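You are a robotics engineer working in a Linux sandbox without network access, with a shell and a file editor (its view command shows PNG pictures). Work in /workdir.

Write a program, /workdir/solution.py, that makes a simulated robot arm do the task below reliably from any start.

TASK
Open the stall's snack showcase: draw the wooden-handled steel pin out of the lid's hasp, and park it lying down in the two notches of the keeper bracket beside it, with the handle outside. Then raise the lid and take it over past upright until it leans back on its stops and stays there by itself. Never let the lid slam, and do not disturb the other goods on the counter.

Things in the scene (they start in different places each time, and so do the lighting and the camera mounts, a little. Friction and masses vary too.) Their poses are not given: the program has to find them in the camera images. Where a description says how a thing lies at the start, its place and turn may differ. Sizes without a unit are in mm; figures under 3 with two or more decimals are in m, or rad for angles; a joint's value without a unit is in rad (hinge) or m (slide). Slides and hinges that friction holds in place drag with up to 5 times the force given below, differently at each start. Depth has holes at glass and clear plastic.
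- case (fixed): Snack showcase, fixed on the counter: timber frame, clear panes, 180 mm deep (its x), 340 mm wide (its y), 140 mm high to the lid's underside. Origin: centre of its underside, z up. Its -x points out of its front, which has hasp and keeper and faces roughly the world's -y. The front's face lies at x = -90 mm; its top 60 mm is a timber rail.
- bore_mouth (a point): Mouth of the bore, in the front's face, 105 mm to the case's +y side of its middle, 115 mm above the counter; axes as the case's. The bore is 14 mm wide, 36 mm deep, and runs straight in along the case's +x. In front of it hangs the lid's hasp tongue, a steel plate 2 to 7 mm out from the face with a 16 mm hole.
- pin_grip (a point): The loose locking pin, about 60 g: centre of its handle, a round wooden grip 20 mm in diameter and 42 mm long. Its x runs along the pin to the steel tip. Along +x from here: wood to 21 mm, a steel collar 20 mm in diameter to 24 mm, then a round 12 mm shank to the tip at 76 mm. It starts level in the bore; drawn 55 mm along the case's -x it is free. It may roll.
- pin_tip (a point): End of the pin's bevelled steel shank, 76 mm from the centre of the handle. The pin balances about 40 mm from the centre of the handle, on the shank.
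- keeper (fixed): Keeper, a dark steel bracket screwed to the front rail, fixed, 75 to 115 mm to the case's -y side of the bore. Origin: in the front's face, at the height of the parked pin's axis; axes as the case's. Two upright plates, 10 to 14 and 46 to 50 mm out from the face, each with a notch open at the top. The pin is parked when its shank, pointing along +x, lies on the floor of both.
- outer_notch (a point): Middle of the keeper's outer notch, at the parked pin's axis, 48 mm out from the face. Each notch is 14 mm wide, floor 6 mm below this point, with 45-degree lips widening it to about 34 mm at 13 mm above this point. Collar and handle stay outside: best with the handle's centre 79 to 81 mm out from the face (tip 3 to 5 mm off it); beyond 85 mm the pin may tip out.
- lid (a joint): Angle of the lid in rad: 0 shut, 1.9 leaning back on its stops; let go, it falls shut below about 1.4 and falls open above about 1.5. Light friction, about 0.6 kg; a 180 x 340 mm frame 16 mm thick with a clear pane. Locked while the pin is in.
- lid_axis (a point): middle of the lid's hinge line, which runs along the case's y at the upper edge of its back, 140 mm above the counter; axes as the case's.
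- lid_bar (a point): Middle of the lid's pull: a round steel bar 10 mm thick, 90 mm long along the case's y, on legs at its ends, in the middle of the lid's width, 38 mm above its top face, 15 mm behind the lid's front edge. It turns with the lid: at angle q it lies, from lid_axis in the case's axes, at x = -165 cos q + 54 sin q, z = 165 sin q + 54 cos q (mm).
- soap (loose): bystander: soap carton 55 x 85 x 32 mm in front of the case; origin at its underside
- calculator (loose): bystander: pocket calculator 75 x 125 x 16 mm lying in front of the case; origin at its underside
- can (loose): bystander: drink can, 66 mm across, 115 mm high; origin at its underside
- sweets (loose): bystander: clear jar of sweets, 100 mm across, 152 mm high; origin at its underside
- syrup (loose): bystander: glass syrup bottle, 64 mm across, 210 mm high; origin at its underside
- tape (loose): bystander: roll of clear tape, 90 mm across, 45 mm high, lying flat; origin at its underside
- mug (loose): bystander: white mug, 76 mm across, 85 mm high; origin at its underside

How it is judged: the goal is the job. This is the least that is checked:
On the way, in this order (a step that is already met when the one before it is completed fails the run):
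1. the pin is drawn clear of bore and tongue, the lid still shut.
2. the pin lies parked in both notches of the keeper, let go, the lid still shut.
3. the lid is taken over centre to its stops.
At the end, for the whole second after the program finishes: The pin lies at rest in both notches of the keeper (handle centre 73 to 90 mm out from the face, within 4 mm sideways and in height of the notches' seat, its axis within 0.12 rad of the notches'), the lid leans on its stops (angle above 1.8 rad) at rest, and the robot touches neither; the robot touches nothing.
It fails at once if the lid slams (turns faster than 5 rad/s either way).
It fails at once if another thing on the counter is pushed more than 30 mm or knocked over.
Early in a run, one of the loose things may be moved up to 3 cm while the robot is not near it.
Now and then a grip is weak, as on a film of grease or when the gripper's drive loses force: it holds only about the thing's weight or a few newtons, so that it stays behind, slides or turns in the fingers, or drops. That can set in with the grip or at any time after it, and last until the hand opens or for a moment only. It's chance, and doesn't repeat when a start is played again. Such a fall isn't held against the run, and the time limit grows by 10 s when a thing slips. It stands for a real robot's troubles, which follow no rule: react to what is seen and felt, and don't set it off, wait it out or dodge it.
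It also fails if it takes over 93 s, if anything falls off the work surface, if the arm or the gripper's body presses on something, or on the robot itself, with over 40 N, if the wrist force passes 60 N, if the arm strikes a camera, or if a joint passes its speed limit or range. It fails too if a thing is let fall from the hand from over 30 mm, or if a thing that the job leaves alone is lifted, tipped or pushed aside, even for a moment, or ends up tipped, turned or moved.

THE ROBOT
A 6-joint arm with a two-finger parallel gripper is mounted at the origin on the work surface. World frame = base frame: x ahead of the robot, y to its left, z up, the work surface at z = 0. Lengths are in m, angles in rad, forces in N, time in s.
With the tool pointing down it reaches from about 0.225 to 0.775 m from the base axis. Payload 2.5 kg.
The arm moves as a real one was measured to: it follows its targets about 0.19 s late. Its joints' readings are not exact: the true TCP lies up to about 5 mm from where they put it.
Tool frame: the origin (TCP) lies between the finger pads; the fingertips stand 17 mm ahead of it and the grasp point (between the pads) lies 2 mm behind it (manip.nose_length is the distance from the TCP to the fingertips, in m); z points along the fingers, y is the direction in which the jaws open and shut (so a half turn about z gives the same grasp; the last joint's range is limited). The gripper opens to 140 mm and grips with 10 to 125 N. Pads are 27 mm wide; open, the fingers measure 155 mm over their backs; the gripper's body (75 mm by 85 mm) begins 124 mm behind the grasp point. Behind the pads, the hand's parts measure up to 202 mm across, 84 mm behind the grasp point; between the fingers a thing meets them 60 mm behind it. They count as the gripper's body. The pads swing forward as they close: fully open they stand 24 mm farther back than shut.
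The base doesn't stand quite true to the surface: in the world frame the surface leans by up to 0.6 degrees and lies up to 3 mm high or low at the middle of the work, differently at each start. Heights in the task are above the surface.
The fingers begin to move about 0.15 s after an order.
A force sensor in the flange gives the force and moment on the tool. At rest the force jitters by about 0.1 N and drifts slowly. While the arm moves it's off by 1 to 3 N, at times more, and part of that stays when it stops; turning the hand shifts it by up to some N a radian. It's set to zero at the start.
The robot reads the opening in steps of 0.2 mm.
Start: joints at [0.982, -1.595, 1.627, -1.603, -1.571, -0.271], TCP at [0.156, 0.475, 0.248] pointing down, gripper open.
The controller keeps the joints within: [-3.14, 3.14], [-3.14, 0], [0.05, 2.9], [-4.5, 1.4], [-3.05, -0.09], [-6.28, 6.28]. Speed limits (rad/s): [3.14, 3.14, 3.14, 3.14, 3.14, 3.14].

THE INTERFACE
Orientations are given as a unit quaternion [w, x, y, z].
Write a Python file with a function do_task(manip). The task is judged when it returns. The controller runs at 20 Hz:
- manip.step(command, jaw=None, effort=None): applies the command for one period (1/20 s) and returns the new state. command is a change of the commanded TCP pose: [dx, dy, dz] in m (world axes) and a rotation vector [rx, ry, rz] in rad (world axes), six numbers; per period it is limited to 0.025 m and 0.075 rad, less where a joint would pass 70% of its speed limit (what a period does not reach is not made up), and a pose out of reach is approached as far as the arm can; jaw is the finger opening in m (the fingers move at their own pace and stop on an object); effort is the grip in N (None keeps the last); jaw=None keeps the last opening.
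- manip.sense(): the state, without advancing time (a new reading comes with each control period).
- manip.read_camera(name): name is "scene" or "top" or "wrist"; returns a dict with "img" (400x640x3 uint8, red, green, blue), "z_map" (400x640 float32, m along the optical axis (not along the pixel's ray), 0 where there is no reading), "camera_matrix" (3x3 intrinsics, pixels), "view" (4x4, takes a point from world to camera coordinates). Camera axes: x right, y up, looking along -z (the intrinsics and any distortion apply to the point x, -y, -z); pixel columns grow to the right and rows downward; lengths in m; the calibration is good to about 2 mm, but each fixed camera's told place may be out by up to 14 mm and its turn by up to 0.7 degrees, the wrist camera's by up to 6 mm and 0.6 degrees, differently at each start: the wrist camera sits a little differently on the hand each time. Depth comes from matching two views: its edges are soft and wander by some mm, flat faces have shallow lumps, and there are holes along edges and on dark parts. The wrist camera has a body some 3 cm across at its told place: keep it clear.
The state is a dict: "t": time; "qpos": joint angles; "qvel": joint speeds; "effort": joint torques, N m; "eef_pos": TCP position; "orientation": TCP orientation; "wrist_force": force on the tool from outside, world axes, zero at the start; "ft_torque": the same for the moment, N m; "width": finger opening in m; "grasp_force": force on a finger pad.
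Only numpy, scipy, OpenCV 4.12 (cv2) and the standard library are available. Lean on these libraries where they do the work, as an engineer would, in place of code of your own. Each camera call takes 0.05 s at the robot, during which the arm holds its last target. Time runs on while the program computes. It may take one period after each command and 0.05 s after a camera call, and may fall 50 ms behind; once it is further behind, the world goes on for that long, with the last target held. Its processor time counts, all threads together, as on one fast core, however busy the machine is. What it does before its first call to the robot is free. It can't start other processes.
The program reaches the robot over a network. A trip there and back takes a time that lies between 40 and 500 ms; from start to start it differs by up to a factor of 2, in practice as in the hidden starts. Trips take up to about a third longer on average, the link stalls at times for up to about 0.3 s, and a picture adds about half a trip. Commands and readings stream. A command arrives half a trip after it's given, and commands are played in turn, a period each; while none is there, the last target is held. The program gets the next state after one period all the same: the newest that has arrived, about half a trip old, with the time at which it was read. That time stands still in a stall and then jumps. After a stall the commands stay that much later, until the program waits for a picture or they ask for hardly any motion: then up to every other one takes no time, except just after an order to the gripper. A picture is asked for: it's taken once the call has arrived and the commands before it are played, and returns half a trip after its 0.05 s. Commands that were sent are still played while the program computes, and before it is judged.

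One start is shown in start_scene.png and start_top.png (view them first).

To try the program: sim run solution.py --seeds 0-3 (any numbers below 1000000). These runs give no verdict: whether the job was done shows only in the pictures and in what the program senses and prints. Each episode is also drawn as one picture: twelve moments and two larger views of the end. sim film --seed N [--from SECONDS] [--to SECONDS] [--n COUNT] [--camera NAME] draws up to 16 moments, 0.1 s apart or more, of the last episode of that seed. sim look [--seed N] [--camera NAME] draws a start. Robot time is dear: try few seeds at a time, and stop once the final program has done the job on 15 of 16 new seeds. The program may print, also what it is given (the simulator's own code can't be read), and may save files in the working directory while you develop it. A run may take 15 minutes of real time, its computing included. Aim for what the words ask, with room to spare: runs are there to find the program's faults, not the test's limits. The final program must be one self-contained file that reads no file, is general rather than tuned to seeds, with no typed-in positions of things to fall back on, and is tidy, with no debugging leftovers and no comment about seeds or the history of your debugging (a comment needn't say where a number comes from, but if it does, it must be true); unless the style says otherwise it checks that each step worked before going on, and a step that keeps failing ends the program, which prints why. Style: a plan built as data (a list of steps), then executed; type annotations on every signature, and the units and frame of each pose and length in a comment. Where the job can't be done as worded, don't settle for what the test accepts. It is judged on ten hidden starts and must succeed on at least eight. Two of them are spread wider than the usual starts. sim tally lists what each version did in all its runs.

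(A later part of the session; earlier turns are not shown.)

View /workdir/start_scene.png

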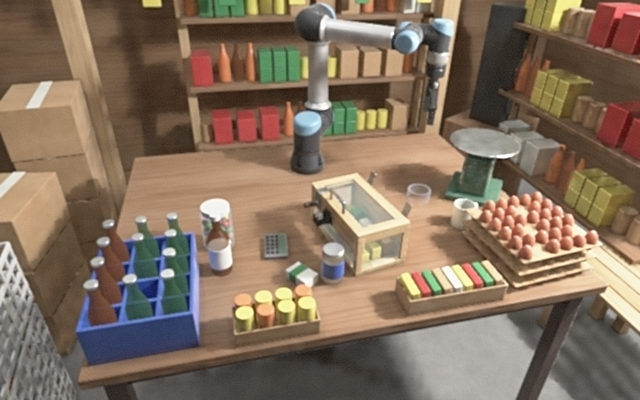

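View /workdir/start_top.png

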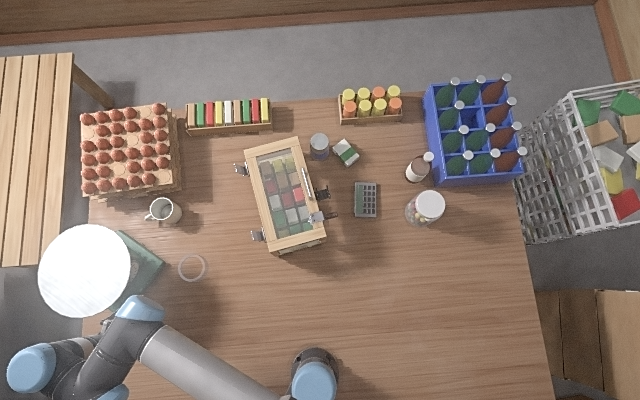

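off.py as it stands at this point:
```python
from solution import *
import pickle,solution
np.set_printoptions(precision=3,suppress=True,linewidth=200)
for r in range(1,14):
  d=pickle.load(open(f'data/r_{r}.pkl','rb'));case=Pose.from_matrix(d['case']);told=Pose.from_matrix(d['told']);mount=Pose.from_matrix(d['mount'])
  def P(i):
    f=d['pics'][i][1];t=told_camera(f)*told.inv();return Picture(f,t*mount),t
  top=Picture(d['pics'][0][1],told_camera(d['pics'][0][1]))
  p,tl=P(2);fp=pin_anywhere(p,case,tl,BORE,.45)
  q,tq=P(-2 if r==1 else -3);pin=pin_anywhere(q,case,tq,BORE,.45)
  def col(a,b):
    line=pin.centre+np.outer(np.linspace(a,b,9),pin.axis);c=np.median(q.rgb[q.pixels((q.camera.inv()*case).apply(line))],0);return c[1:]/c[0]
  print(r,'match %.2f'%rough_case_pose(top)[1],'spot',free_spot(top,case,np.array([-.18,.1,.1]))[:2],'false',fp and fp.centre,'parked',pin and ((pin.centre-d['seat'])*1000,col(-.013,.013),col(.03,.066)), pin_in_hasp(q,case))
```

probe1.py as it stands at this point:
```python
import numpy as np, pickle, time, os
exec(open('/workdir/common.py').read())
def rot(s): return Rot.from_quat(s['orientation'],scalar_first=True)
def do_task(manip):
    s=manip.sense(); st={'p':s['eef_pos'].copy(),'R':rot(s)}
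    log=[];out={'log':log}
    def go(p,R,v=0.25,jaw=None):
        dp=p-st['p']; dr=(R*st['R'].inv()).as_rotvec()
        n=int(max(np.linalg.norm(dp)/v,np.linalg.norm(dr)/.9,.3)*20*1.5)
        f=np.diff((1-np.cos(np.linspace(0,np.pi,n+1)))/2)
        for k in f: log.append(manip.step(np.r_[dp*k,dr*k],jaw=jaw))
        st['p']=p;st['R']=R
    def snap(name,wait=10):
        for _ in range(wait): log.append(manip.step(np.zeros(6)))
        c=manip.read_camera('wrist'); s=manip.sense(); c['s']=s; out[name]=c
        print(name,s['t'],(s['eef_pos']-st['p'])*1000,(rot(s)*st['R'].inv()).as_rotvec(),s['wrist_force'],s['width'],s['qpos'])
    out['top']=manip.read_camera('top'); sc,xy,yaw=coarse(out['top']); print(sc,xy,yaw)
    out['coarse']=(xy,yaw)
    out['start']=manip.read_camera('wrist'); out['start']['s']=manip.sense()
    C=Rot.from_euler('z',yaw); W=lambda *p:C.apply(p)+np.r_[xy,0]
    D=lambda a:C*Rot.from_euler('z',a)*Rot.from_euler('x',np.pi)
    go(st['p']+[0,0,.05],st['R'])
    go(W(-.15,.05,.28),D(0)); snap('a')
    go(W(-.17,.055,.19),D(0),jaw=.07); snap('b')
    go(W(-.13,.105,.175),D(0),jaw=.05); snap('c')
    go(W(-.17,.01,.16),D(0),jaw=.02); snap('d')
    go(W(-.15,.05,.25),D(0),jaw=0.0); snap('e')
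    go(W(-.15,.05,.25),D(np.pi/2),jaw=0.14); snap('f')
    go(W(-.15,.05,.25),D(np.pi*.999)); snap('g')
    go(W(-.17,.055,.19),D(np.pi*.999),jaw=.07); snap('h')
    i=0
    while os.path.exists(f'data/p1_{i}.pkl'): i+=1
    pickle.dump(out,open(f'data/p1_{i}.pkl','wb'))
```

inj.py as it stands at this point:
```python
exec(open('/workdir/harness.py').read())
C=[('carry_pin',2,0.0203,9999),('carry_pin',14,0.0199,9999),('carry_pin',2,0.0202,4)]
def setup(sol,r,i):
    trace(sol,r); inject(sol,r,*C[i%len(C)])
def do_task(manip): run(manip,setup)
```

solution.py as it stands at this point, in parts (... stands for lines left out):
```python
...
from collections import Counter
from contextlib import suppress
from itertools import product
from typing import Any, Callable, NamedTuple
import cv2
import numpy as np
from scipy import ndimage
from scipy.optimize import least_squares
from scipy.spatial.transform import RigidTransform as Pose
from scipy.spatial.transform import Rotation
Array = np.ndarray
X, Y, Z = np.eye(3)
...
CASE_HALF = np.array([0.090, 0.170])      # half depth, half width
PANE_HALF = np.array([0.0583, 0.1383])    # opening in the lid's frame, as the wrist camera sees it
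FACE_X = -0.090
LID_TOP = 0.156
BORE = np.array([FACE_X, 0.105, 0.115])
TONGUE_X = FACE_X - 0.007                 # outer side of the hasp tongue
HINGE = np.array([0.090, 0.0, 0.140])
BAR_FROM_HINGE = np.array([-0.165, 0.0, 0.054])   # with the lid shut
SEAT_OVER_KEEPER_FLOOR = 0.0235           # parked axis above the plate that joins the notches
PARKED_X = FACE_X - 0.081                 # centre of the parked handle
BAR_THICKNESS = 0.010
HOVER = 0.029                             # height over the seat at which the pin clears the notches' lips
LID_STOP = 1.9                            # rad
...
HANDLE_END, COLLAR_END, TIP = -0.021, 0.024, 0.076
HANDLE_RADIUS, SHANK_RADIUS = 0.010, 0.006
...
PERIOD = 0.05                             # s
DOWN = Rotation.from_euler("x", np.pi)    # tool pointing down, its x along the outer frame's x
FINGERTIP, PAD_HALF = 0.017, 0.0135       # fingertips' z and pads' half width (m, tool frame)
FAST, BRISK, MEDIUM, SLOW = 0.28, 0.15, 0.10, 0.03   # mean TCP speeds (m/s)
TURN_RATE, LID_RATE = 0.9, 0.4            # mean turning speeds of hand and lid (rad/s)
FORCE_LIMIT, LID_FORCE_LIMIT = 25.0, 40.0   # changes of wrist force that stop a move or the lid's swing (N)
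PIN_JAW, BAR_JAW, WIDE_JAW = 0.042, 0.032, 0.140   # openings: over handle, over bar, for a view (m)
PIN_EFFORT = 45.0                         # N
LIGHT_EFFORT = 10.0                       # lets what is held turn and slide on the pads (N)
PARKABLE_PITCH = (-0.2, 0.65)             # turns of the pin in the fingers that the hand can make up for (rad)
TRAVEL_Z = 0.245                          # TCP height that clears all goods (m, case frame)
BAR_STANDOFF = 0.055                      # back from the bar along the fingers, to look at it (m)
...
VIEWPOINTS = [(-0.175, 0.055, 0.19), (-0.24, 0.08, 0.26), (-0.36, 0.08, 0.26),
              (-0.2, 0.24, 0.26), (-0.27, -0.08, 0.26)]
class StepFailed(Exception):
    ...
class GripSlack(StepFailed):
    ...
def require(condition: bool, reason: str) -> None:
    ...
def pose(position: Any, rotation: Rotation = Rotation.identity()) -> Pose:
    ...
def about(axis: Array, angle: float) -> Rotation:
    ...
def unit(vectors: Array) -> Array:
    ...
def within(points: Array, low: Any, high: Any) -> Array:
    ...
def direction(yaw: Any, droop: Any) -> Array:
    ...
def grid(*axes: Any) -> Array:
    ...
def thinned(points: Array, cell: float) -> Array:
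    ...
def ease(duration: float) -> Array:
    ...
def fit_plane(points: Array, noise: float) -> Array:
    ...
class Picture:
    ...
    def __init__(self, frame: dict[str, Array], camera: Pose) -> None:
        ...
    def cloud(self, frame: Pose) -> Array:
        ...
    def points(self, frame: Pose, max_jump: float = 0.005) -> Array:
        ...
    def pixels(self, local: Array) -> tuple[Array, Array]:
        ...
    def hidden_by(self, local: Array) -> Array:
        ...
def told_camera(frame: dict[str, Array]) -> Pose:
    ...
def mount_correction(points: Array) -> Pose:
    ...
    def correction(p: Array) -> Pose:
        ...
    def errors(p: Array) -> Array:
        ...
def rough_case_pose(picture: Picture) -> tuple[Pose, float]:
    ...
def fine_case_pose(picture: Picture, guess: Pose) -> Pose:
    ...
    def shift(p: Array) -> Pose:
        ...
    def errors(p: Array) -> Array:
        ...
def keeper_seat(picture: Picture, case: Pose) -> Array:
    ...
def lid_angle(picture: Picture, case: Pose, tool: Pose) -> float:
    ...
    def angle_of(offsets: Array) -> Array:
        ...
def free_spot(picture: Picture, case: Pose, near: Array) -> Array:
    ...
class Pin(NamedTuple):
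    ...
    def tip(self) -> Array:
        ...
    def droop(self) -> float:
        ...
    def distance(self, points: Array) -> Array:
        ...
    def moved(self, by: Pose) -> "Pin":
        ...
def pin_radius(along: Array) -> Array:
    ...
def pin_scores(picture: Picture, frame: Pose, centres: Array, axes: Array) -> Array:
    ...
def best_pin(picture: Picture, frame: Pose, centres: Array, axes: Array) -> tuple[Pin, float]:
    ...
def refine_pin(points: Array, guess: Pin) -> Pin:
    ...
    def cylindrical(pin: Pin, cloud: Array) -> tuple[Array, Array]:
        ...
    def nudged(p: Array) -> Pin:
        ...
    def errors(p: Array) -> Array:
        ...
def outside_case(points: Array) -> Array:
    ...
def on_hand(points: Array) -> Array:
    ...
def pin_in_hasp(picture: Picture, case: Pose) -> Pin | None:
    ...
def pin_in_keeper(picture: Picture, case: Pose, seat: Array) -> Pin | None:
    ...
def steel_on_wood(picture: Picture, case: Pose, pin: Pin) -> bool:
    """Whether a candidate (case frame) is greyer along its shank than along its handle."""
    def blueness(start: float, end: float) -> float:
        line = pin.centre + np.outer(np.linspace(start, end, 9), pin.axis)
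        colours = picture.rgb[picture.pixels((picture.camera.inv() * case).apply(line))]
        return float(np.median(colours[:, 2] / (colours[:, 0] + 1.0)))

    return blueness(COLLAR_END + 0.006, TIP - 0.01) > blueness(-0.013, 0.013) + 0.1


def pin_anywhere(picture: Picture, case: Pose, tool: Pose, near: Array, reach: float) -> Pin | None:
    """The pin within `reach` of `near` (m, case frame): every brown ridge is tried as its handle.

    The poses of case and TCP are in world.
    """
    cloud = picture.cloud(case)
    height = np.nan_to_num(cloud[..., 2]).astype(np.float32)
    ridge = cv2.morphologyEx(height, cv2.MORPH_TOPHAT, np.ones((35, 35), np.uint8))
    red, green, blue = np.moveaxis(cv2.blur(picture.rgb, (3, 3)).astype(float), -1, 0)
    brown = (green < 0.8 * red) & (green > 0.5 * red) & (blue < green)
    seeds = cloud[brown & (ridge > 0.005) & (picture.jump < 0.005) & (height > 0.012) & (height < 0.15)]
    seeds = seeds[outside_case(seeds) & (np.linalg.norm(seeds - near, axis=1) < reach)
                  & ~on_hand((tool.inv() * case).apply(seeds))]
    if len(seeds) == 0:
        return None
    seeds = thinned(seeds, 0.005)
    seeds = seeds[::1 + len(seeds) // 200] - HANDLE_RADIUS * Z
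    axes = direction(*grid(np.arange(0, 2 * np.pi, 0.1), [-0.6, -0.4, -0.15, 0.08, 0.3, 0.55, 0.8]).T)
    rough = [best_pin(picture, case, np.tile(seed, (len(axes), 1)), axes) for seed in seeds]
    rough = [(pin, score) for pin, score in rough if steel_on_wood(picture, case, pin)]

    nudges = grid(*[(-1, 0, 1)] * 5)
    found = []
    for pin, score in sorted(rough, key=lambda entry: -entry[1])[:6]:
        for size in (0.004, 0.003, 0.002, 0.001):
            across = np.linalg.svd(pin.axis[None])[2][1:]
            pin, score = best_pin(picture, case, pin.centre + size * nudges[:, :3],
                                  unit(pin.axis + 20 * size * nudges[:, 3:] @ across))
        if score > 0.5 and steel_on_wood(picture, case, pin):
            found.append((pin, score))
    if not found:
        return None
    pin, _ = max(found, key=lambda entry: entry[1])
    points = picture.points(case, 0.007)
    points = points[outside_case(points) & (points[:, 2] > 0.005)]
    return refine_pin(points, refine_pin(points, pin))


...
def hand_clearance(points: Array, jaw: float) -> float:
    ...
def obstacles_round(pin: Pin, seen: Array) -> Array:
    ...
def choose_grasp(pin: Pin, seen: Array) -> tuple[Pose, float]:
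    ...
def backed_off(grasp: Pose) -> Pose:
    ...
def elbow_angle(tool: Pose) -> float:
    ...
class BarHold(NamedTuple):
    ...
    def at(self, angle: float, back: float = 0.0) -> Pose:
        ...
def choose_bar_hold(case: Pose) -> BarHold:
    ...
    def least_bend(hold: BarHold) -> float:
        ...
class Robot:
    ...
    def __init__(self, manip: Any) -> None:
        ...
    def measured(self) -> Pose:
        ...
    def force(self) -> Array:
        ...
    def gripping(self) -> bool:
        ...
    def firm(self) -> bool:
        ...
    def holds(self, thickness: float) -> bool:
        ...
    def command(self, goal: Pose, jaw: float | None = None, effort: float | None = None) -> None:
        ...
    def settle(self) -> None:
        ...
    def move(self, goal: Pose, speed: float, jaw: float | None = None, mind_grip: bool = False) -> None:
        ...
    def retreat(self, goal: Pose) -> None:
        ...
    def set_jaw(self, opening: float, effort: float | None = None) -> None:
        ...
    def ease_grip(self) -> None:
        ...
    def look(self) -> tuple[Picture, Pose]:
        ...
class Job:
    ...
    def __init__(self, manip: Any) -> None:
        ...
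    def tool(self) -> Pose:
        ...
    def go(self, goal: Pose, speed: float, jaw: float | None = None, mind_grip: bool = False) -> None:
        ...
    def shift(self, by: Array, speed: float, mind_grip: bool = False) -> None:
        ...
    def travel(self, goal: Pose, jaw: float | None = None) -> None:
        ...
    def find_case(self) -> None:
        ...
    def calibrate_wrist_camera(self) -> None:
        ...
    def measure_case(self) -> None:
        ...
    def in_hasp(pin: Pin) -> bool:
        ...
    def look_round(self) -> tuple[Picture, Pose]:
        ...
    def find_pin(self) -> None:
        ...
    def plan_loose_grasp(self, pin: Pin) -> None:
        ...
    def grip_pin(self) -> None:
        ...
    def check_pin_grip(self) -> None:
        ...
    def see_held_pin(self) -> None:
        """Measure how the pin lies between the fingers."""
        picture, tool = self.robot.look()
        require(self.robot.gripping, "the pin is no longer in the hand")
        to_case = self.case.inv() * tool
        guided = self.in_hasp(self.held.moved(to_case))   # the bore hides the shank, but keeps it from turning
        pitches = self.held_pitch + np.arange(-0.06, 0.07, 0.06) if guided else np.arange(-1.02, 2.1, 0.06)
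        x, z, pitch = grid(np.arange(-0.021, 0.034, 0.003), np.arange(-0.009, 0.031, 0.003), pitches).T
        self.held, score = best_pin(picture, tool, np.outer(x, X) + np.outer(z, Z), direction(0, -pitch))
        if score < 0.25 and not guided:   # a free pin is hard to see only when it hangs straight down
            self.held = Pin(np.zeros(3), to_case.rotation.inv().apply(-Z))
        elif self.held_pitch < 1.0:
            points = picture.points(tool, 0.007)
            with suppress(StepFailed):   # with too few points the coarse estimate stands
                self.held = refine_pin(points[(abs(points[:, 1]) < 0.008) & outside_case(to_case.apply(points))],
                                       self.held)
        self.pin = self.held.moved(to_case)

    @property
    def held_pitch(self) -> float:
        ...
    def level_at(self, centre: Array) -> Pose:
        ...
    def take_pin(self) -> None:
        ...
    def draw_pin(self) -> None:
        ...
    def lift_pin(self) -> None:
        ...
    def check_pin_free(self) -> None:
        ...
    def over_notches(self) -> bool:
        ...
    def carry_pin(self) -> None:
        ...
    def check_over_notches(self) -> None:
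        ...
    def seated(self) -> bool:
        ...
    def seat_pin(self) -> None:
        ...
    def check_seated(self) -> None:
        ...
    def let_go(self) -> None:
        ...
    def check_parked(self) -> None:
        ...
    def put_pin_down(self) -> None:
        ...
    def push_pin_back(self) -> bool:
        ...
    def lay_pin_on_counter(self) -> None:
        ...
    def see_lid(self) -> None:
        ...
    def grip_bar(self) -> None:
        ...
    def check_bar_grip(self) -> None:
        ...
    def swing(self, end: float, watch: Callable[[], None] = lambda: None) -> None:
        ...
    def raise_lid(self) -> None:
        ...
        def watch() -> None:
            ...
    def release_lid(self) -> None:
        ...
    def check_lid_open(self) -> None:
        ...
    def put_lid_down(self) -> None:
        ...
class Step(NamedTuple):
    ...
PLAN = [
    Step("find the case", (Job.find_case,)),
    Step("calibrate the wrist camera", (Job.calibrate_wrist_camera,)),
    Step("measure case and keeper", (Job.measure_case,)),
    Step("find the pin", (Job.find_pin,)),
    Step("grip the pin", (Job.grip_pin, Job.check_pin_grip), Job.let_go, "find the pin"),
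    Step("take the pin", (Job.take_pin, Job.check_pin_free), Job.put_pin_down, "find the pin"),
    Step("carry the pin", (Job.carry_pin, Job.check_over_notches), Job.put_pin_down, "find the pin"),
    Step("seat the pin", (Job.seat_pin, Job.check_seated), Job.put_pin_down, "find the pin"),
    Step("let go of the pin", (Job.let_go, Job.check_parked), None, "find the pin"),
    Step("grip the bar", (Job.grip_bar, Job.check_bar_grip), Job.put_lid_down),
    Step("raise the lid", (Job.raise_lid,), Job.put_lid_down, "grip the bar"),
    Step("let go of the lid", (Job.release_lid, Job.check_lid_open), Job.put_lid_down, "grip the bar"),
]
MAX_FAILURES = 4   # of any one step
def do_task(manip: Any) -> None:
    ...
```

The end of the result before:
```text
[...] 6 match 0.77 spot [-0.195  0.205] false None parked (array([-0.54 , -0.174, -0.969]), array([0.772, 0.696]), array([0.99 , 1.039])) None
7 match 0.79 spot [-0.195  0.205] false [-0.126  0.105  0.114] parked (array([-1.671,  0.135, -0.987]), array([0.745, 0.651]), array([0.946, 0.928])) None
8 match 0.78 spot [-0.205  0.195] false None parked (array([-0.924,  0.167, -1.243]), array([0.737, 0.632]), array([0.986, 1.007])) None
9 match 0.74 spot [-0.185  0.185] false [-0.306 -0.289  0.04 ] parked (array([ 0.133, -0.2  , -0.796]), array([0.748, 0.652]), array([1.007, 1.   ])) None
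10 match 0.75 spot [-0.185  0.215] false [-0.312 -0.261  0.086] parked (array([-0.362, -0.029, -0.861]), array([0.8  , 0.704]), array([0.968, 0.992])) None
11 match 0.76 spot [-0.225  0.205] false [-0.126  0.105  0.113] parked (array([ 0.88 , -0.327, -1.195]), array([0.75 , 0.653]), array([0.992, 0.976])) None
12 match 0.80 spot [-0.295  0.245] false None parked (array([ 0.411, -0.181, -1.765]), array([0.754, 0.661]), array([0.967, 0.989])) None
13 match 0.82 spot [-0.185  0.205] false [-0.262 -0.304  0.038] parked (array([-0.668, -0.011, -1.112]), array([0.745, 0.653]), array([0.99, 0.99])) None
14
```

```bash
cd /workdir; cat > off2.py <<'E'
from solution import *
import pickle,solution,glob,sys
np.set_printoptions(precision=3,suppress=True,linewidth=200)
def report(tag,q,case,tq):
    try: pin=pin_anywhere(q,case,tq,BORE,.45)
    except StepFailed as e: print(tag,e);return
    if not pin: return
    def col(a,b):
        line=pin.centre+np.outer(np.linspace(a,b,9),pin.axis);c=np.median(q.rgb[q.pixels((q.camera.inv()*case).apply(line))],0);return c[1:]/c[0]
    print(tag,pin.centre,'score %.2f'%pin_scores(q,case,pin.centre[None],pin.axis[None])[0],col(-.013,.013),col(.03,.066))
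for r in range(1,14):
  d=pickle.load(open(f'data/r_{r}.pkl','rb'));case=Pose.from_matrix(d['case']);told=Pose.from_matrix(d['told']);mount=Pose.from_matrix(d['mount'])
  for i in {7:(2,8,9),5:(2,6,7),6:(2,8,9)}.get(r,(2,3)):
    f=d['pics'][i][1];t=told_camera(f)*told.inv();report((r,i),Picture(f,t*mount),case,t)
for i in range(2):
    d=pickle.load(open(f'data/p1_{i}.pkl','rb'));case,_=rough_case_pose(Picture(d['top'],told_camera(d['top'])))
    s=d['start']['s'];told=pose(s['eef_pos'],Rotation.from_quat(s['orientation'],scalar_first=True)).inv()*told_camera(d['start'])
    case=fine_case_pose(Picture(d['b'],told_camera(d['b'])),case)
    for k in 'aefgh': report((i,k),Picture(d[k],told_camera(d[k])),case,told_camera(d[k])*told.inv())
E
sed -i 's/brown = (green < 0.8 \* red)/brown = (green < 0.85 * red)/' solution.py; python3 off2.py
```

```text
(1, 2) [-0.282  0.495  0.063] score 0.46 [0.778 0.644] [0.857 0.816]
(1, 3) [-0.276  0.493  0.052] score 0.30 [0.78  0.634] [0.86 0.8 ]
(2, 2) [-0.126  0.106  0.113] score 0.44 [0.76 0.66] [0.97 1.03]
(2, 3) [-0.205 -0.261  0.04 ] score -0.23 [0.718 0.509] [0.783 0.442]
(5, 2) [-0.125  0.105  0.113] score 0.45 [0.633 0.5  ] [1.    1.056]
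(5, 6) [-0.194  0.103  0.011] score 0.94 [0.681 0.551] [0.972 1.007]
(5, 7) [-0.193  0.104  0.011] score 0.97 [0.643 0.514] [0.971 0.983]
(6, 8) [-0.211  0.099  0.011] score 0.71 [0.758 0.667] [0.982 1.009]
(6, 9) [-0.209  0.099  0.011] score 0.97 [0.747 0.667] [0.973 1.027]
(7, 2) [-0.126  0.105  0.114] score 0.46 [0.768 0.667] [1.006 1.025]
(7, 8) [-0.265  0.203  0.011] score 0.90 [0.754 0.649] [0.95  0.934]
(7, 9) [-0.266  0.204  0.012] score 0.96 [0.759 0.661] [0.946 0.928]
(9, 2) [-0.306 -0.289  0.04 ] score 0.61 [0.788 0.636] [0.818 0.648]
(10, 2) [-0.312 -0.261  0.086] score 0.49 [0.622 0.424] [0.88  0.591]
(11, 2) [-0.126  0.105  0.113] score 0.48 [0.765 0.667] [1.015 1.026]
(13, 3) [-0.16  -0.278  0.042] score 0.45 [0.8  0.53] [0.726 0.568]
(0, 'a') [-0.233 -0.295  0.051] score 0.18 [0.837 0.461] [0.759 0.593]
(0, 'f') [-0.118  0.103  0.113] score 0.52 [0.75  0.671] [0.994 1.024]
(0, 'g') [-0.186 -0.277  0.038] score 0.57 [0.8  0.49] [0.76  0.595]
(0, 'h') [-0.27  -0.299  0.041] score 0.44 [0.664 0.521] [0.768 0.6  ]
(1, 'a') [-0.182 -0.304  0.043] score 0.52 [0.793 0.578] [0.752 0.571]
(1, 'f') [-0.124  0.105  0.113] score 0.48 [0.732 0.648] [0.972 1.022]
(1, 'g') [-0.122 -0.305  0.058] score 0.24 [0.601 0.399] [0.769 0.607]
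(1, 'h') [-0.199 -0.303  0.046] score 0.47 [0.786 0.618] [0.795 0.652]
```

```bash
cd /workdir; python3 - <<'E'
s=open('solution.py').read()
def rep(a,b):
    global s
    assert s.count(a)==1,(a,s.count(a)); s=s.replace(a,b)
rep("is greyer along its shank than along its handle.","is grey along its shank and much redder along its handle.")
rep("> blueness(-0.013, 0.013) + 0.1","> max(0.8, blueness(-0.013, 0.013) + 0.2)")
rep("""    return refine_pin(points, refine_pin(points, pin))
""","""    with suppress(StepFailed):
        pin = refine_pin(points, refine_pin(points, pin))
        if pin_scores(picture, case, pin.centre[None], pin.axis[None])[0] > 0.5:
            return pin
    return None
""")
open('solution.py','w').write(s)
E
python3 off2.py
cat > inj.py <<'E'
exec(open('/workdir/harness.py').read())
C=[('draw_pin',12,0.0199,9999),('carry_pin',4,0.01995,5),('seat_pin',1,0.0199,9999),
   ('raise_lid',22,0.0115,9999),('carry_pin',34,0.0199,9999),('carry_pin',27,0.022,3)]
def setup(sol,r,i):
    trace(sol,r); inject(sol,r,*C[i%len(C)])
def do_task(manip): run(manip,setup)
E
sim run inj.py --seeds 19-24 | grep -v "done: \(find the case\|calib\|measure\)"
```

```text
(5, 6) [-0.194  0.103  0.011] score 0.94 [0.681 0.551] [0.972 1.007]
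(5, 7) [-0.193  0.104  0.011] score 0.97 [0.643 0.514] [0.971 0.983]
(6, 8) [-0.211  0.099  0.011] score 0.71 [0.758 0.667] [0.982 1.009]
(6, 9) [-0.209  0.099  0.011] score 0.97 [0.747 0.667] [0.973 1.027]
(7, 8) [-0.265  0.203  0.011] score 0.90 [0.754 0.649] [0.95  0.934]
(7, 9) [-0.266  0.204  0.012] score 0.96 [0.759 0.661] [0.946 0.928]
(0, 'f') [-0.118  0.103  0.113] score 0.52 [0.75  0.671] [0.994 1.024]
seed 19: ran (42.37 s, 0.54 s of it while the program computed)
  peaks (forces smoothed over 0.04 s; joint_speed as a share of its limit): {'wrist_N': 9.05, 'joint_speed': 0.4}
  printed:
      6.2 s  done: find the pin
      8.9 s  done: grip the pin
       held [-0.3635 -0.0021  0.3297] pitch -0.01 | pin [-188.328   105.3647  113.9538] [ 1.     -0.0069  0.0068]
     11.7 s  done: take the pin
       held [-0.0567 -0.1012  0.3537] pitch -0.01 | pin [-171.6892   18.8299  124.3743] [ 1.     -0.0094  0.0005]
     14.6 s  done: carry the pin
       held [-0.1102  0.2011  0.3698] pitch -0.01 | pin [-171.0532   18.3902  113.3866] [ 1.     -0.0052  0.0005]
       seat err [-0.0532 -0.3024 -0.0273] True
       seat err [-0.0532 -0.3024 -0.0273] True
     16.4 s  done: seat the pin
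       seat err [ 0.7132 -0.2214 -0.7908] True
     18.5 s  done: let go of the pin
       lid -0.012 BarHold(shut=-0.9, open=0.15, sideways=0.0)
     24.8 s  done: grip the bar
       INJECT raise_lid 0.0115 9999 25.875
     26.3 s  failed: raise the lid: the grip on the bar is slack
       lid -0.013 BarHold(shut=-0.9, open=0.15, sideways=0.0)
     32.7 s  done: grip the bar
     37.9 s  done: raise the lid
       lid 1.913 BarHold(shut=-0.9, open=0.15, sideways=0.0)
     40.9 s  done: let go of the lid
    The pin is parked and the lid leans on its stops.
    weak 0 []
    rec 15 fix [ 0.3867  2.1279 -1.2056] [ 0.     -0.     -0.3399] case [0.5727 0.0033 0.0059] [-0.0099 -0.0111  1.3114] seat [-0.171   0.0187  0.1134]
seed 20: ran (35.64 s, 0.68 s of it while the program computed)
  peaks (forces smoothed over 0.04 s; joint_speed as a share of its limit): {'wrist_N': 20.87, 'joint_speed': 0.48}
  printed:
      6.4 s  done: find the pin
      9.3 s  done: grip the pin
       held [ 0.5102 -0.1445  0.059 ] pitch -0.01 | pin [-187.4227  105.368   114.2356] [ 0.9999 -0.0085  0.008 ]
     12.2 s  done: take the pin
       held [ 0.1081 -0.1308  0.004 ] pitch -0.01 | pin [-172.3783   -5.6319  124.5416] [ 1.     -0.0065 -0.0011]
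     15.4 s  done: carry the pin
       INJECT seat_pin 0.0199 9999 15.5083
       held [ 0.0727 -0.177   0.3021] pitch -0.01 | pin [-171.071    -5.7793  113.2957] [ 1.     -0.0013 -0.0018]
       seat err [-0.071   0.0179 -0.2296] True
       seat err [-0.071   0.0179 -0.2296] True
     17.0 s  done: seat the pin
       seat err [-0.7097 -0.2223 -0.7762] True
     19.3 s  done: let go of the pin
       lid -0.004 BarHold(shut=-0.9, open=0.15, sideways=0.0)
     25.9 s  done: grip the bar
     31.1 s  done: raise the lid
       lid 1.896 BarHold(shut=-0.9, open=0.15, sideways=0.0)
     34.1 s  done: let go of the lid
    The pin is parked and the lid leans on its stops.
    weak 0 []
    rec 14 fix [-1.9057 -1.1196  1.3452] [0.     0.     0.1909] case [ 0.5112 -0.0742  0.004 ] [-0.0074  0.0191  1.5659] seat [-0.171  -0.0058  0.1135]
seed 21: stopped at 30.77 s: the force at the wrist passed 60 N (30.77 s, 1.32 s of it while the program computed)
  peaks (forces smoothed over 0.04 s; joint_speed as a share of its limit): {'wrist_N': 60.57, 'joint_speed': 0.44}
  printed:
      6.9 s  done: find the pin
     10.2 s  done: grip the pin
       held [-0.0272  0.3242 -0.0167] pitch -0.01 | pin [-188.0016  105.3217  114.3665] [1.     0.0014 0.0093]
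     13.2 s  done: take the pin
       INJECT carry_pin 0.022 3 14.575
     16.2 s  failed: carry the pin: the pin is no longer in the hand
       loose [-176.2376   25.6907   11.5567] [-0.9964 -0.0039 -0.0849]
       grasp [-178.2304   25.6828   22.5115] [-0.  0. -1.] 0.036
     19.0 s  done: find the pin
       loose [-173.4907   28.2892   11.1243] [-0.9971  0.0142 -0.0748]
       grasp [-175.4849   28.3175   21.9674] [ 0.  0. -1.] 0.036
     28.5 s  done: grip the pin
     30.5 s  failed: take the pin: the grip went slack
seed 22: ran (34.2 s, 0.59 s of it while the program computed)
  peaks (forces smoothed over 0.04 s; joint_speed as a share of its limit): {'wrist_N': 11.49, 'joint_speed': 0.42}
  printed:
      6.0 s  done: find the pin
      9.0 s  done: grip the pin
       held [-0.0407  0.0114  0.2234] pitch -0.01 | pin [-188.0043  105.4277  113.6508] [ 0.9999 -0.0041  0.0117]
     11.7 s  done: take the pin
       INJECT carry_pin 0.0199 9999 13.4083
       held [-0.1061  0.0456  0.7597] pitch 0.14 | pin [-172.0932   29.6129  123.6621] [ 0.9883 -0.0085 -0.1524]
     14.6 s  done: carry the pin
       held [0.1278 0.0245 0.8473] pitch -0.01 | pin [-170.7654   29.6702  113.0939] [ 1.     -0.0027 -0.0048]
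       seat err [ 0.2346  0.0218 -0.0864] True
       seat err [ 0.2346  0.0218 -0.0864] True
     16.1 s  done: seat the pin
       seat err [ 0.3815 -0.232  -1.1637] True
     18.2 s  done: let go of the pin
       lid -0.013 BarHold(shut=-0.9, open=0.15, sideways=0.0)
     24.6 s  done: grip the bar
     29.9 s  done: raise the lid
       lid 1.905 BarHold(shut=-0.9, open=0.15, sideways=0.0)
     32.8 s  done: let go of the lid
    The pin is parked and the lid leans on its stops.
    weak 0 []
    rec 16 fix [ 0.7892 -1.9345 -3.1182] [ 0.     -0.      0.4133] case [0.5921 0.039  0.0032] [-0.0032  0.0056  1.6371] seat [-0.171   0.0296  0.1132]
seed 23: ran (42.01 s, 0.64 s of it while the program computed)
  peaks (forces smoothed over 0.04 s; joint_speed as a share of its limit): {'wrist_N': 14.58, 'joint_speed': 0.4}
  printed:
      6.3 s  done: find the pin
      9.4 s  done: grip the pin
      9.7 s  failed: take the pin: the grip went slack
       INJECT draw_pin 0.0199 9999 9.9083
     12.6 s  done: find the pin
     15.7 s  done: grip the pin
       held [-0.3176  0.0547 -0.5735] pitch -0.01 | pin [-188.2973  105.2679  114.6643] [ 1.     -0.0064  0.0074]
     18.6 s  done: take the pin
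       held [ 1.42    0.1222 -0.4849] pitch -0.01 | pin [-170.2579   24.3127  124.1408] [ 1.     -0.0023  0.0022]
     21.6 s  done: carry the pin
       held [ 1.3806  0.0809 -0.567 ] pitch -0.01 | pin [-171.0367   24.4293  113.3612] [ 1.     -0.0045  0.0006]
       seat err [-0.0367  0.0417  0.0776] True
       seat err [-0.0367  0.0417  0.0776] True
     23.3 s  done: seat the pin
       seat err [-0.4764 -0.0126 -1.0587] True
     25.7 s  done: let go of the pin
       lid -0.007 BarHold(shut=-0.9, open=0.15, sideways=0.0)
     32.3 s  done: grip the bar
     37.4 s  done: raise the lid
       lid 1.894 BarHold(shut=-0.9, open=0.15, sideways=0.0)
     40.5 s  done: let go of the lid
    The pin is parked and the lid leans on its stops.
    weak 7 [(9.4, 19.6, 4.1), (9.5, 19.8, 3.0), (9.6, 19.8, 2.9), (9.6, 19.8, 2.9), (9.7, 19.8, 2.9), (9.7, 19.8, 2.9), (9.7, 19.8, 2.9)]
    rec 18 fix [ 0.1801 -1.7013  3.9158] [-0.      0.     -0.0323] case [0.5818 0.0132 0.0058] [-0.0141  0.0143  1.3402] seat [-0.171   0.0244  0.1133]
seed 24: ran (64.44 s, 2.4 s of it while the program computed)
  peaks (forces smoothed over 0.04 s; joint_speed as a share of its limit): {'wrist_N': 10.9, 'joint_speed': 0.45}
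  printed:
      7.5 s  done: find the pin
     10.7 s  done: grip the pin
       held [ 0.5358 -0.3385  0.5974] pitch -0.01 | pin [-187.4373  105.954   113.5598] [ 0.9999 -0.0112  0.0097]
     13.8 s  done: take the pin
       INJECT carry_pin 0.01995 5 14.0333
     15.9 s  failed: carry the pin: the pin is no longer in the hand
       loose [-214.8668  107.1068   11.4898] [-0.9972  0.0051 -0.0745]
       grasp [-216.8612  107.117    22.3301] [ 0.  0. -1.] 0.036
     21.5 s  done: find the pin
       loose [-213.1844  104.2736   11.2664] [-0.9966  0.0188 -0.0802]
       grasp [-215.1776  104.3112   22.1696] [ 0.  0. -1.] 0.036
     31.4 s  done: grip the pin
       held [-3.8052 -0.3483 11.5792] pitch 0.07 | pin [-211.3446  103.9177   50.533 ] [-0.9969  0.0257 -0.0738]
       held [-1.866  -0.5789 11.6809] pitch 0.08 | pin [-194.0524   14.1451  188.3707] [ 0.9999 -0.0102 -0.0014]
     40.0 s  done: take the pin
       held [-1.8567 -0.5622 11.703 ] pitch 0.07 | pin [-171.9805   14.1337  124.3089] [ 1.     -0.0083  0.0019]
     42.6 s  done: carry the pin
       held [-1.8134 -0.4756 11.6846] pitch 0.08 | pin [-170.9581   13.4573  113.4077] [ 1.     -0.0079  0.0002]
       seat err [ 0.0419 -0.0848  0.0266] True
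       seat err [ 0.0419 -0.0848  0.0266] True
     44.4 s  done: seat the pin
       seat err [-0.3731 -0.3598 -0.9535] True
     47.1 s  done: let go of the pin
       lid -0.009 BarHold(shut=-0.9, open=0.15, sideways=0.0)
     54.0 s  done: grip the bar
     59.4 s  done: raise the lid
       lid 1.905 BarHold(shut=-0.9, open=0.15, sideways=0.0)
     62.9 s  done: let go of the lid
    The pin is parked and the lid leans on its stops.
    weak 4 [(14.6, 19.8, 0.7), (14.7, 20.1, 0.4), (14.7, 20.1, 0.3), (53.8, 13.9, 0.5)]
    rec 19 fix [-6.1954  3.5291 -3.0306] [-0.      0.      0.2815] case [ 0.6074 -0.0252  0.0067] [-0.0075 -0.0051  1.5573] seat [-0.171   0.0135  0.1134]
seed 19 drawn, picture: /workdir/pics/film_26_19.png
seed 20 drawn, picture: /workdir/pics/film_26_20.png
seed 21 drawn, picture: /workdir/pics/film_26_21.png
seed 22 drawn, picture: /workdir/pics/film_26_22.png
seed 23 drawn, picture: /workdir/pics/film_26_23.png
seed 24 drawn, picture: /workdir/pics/film_26_24.png
6 run
```

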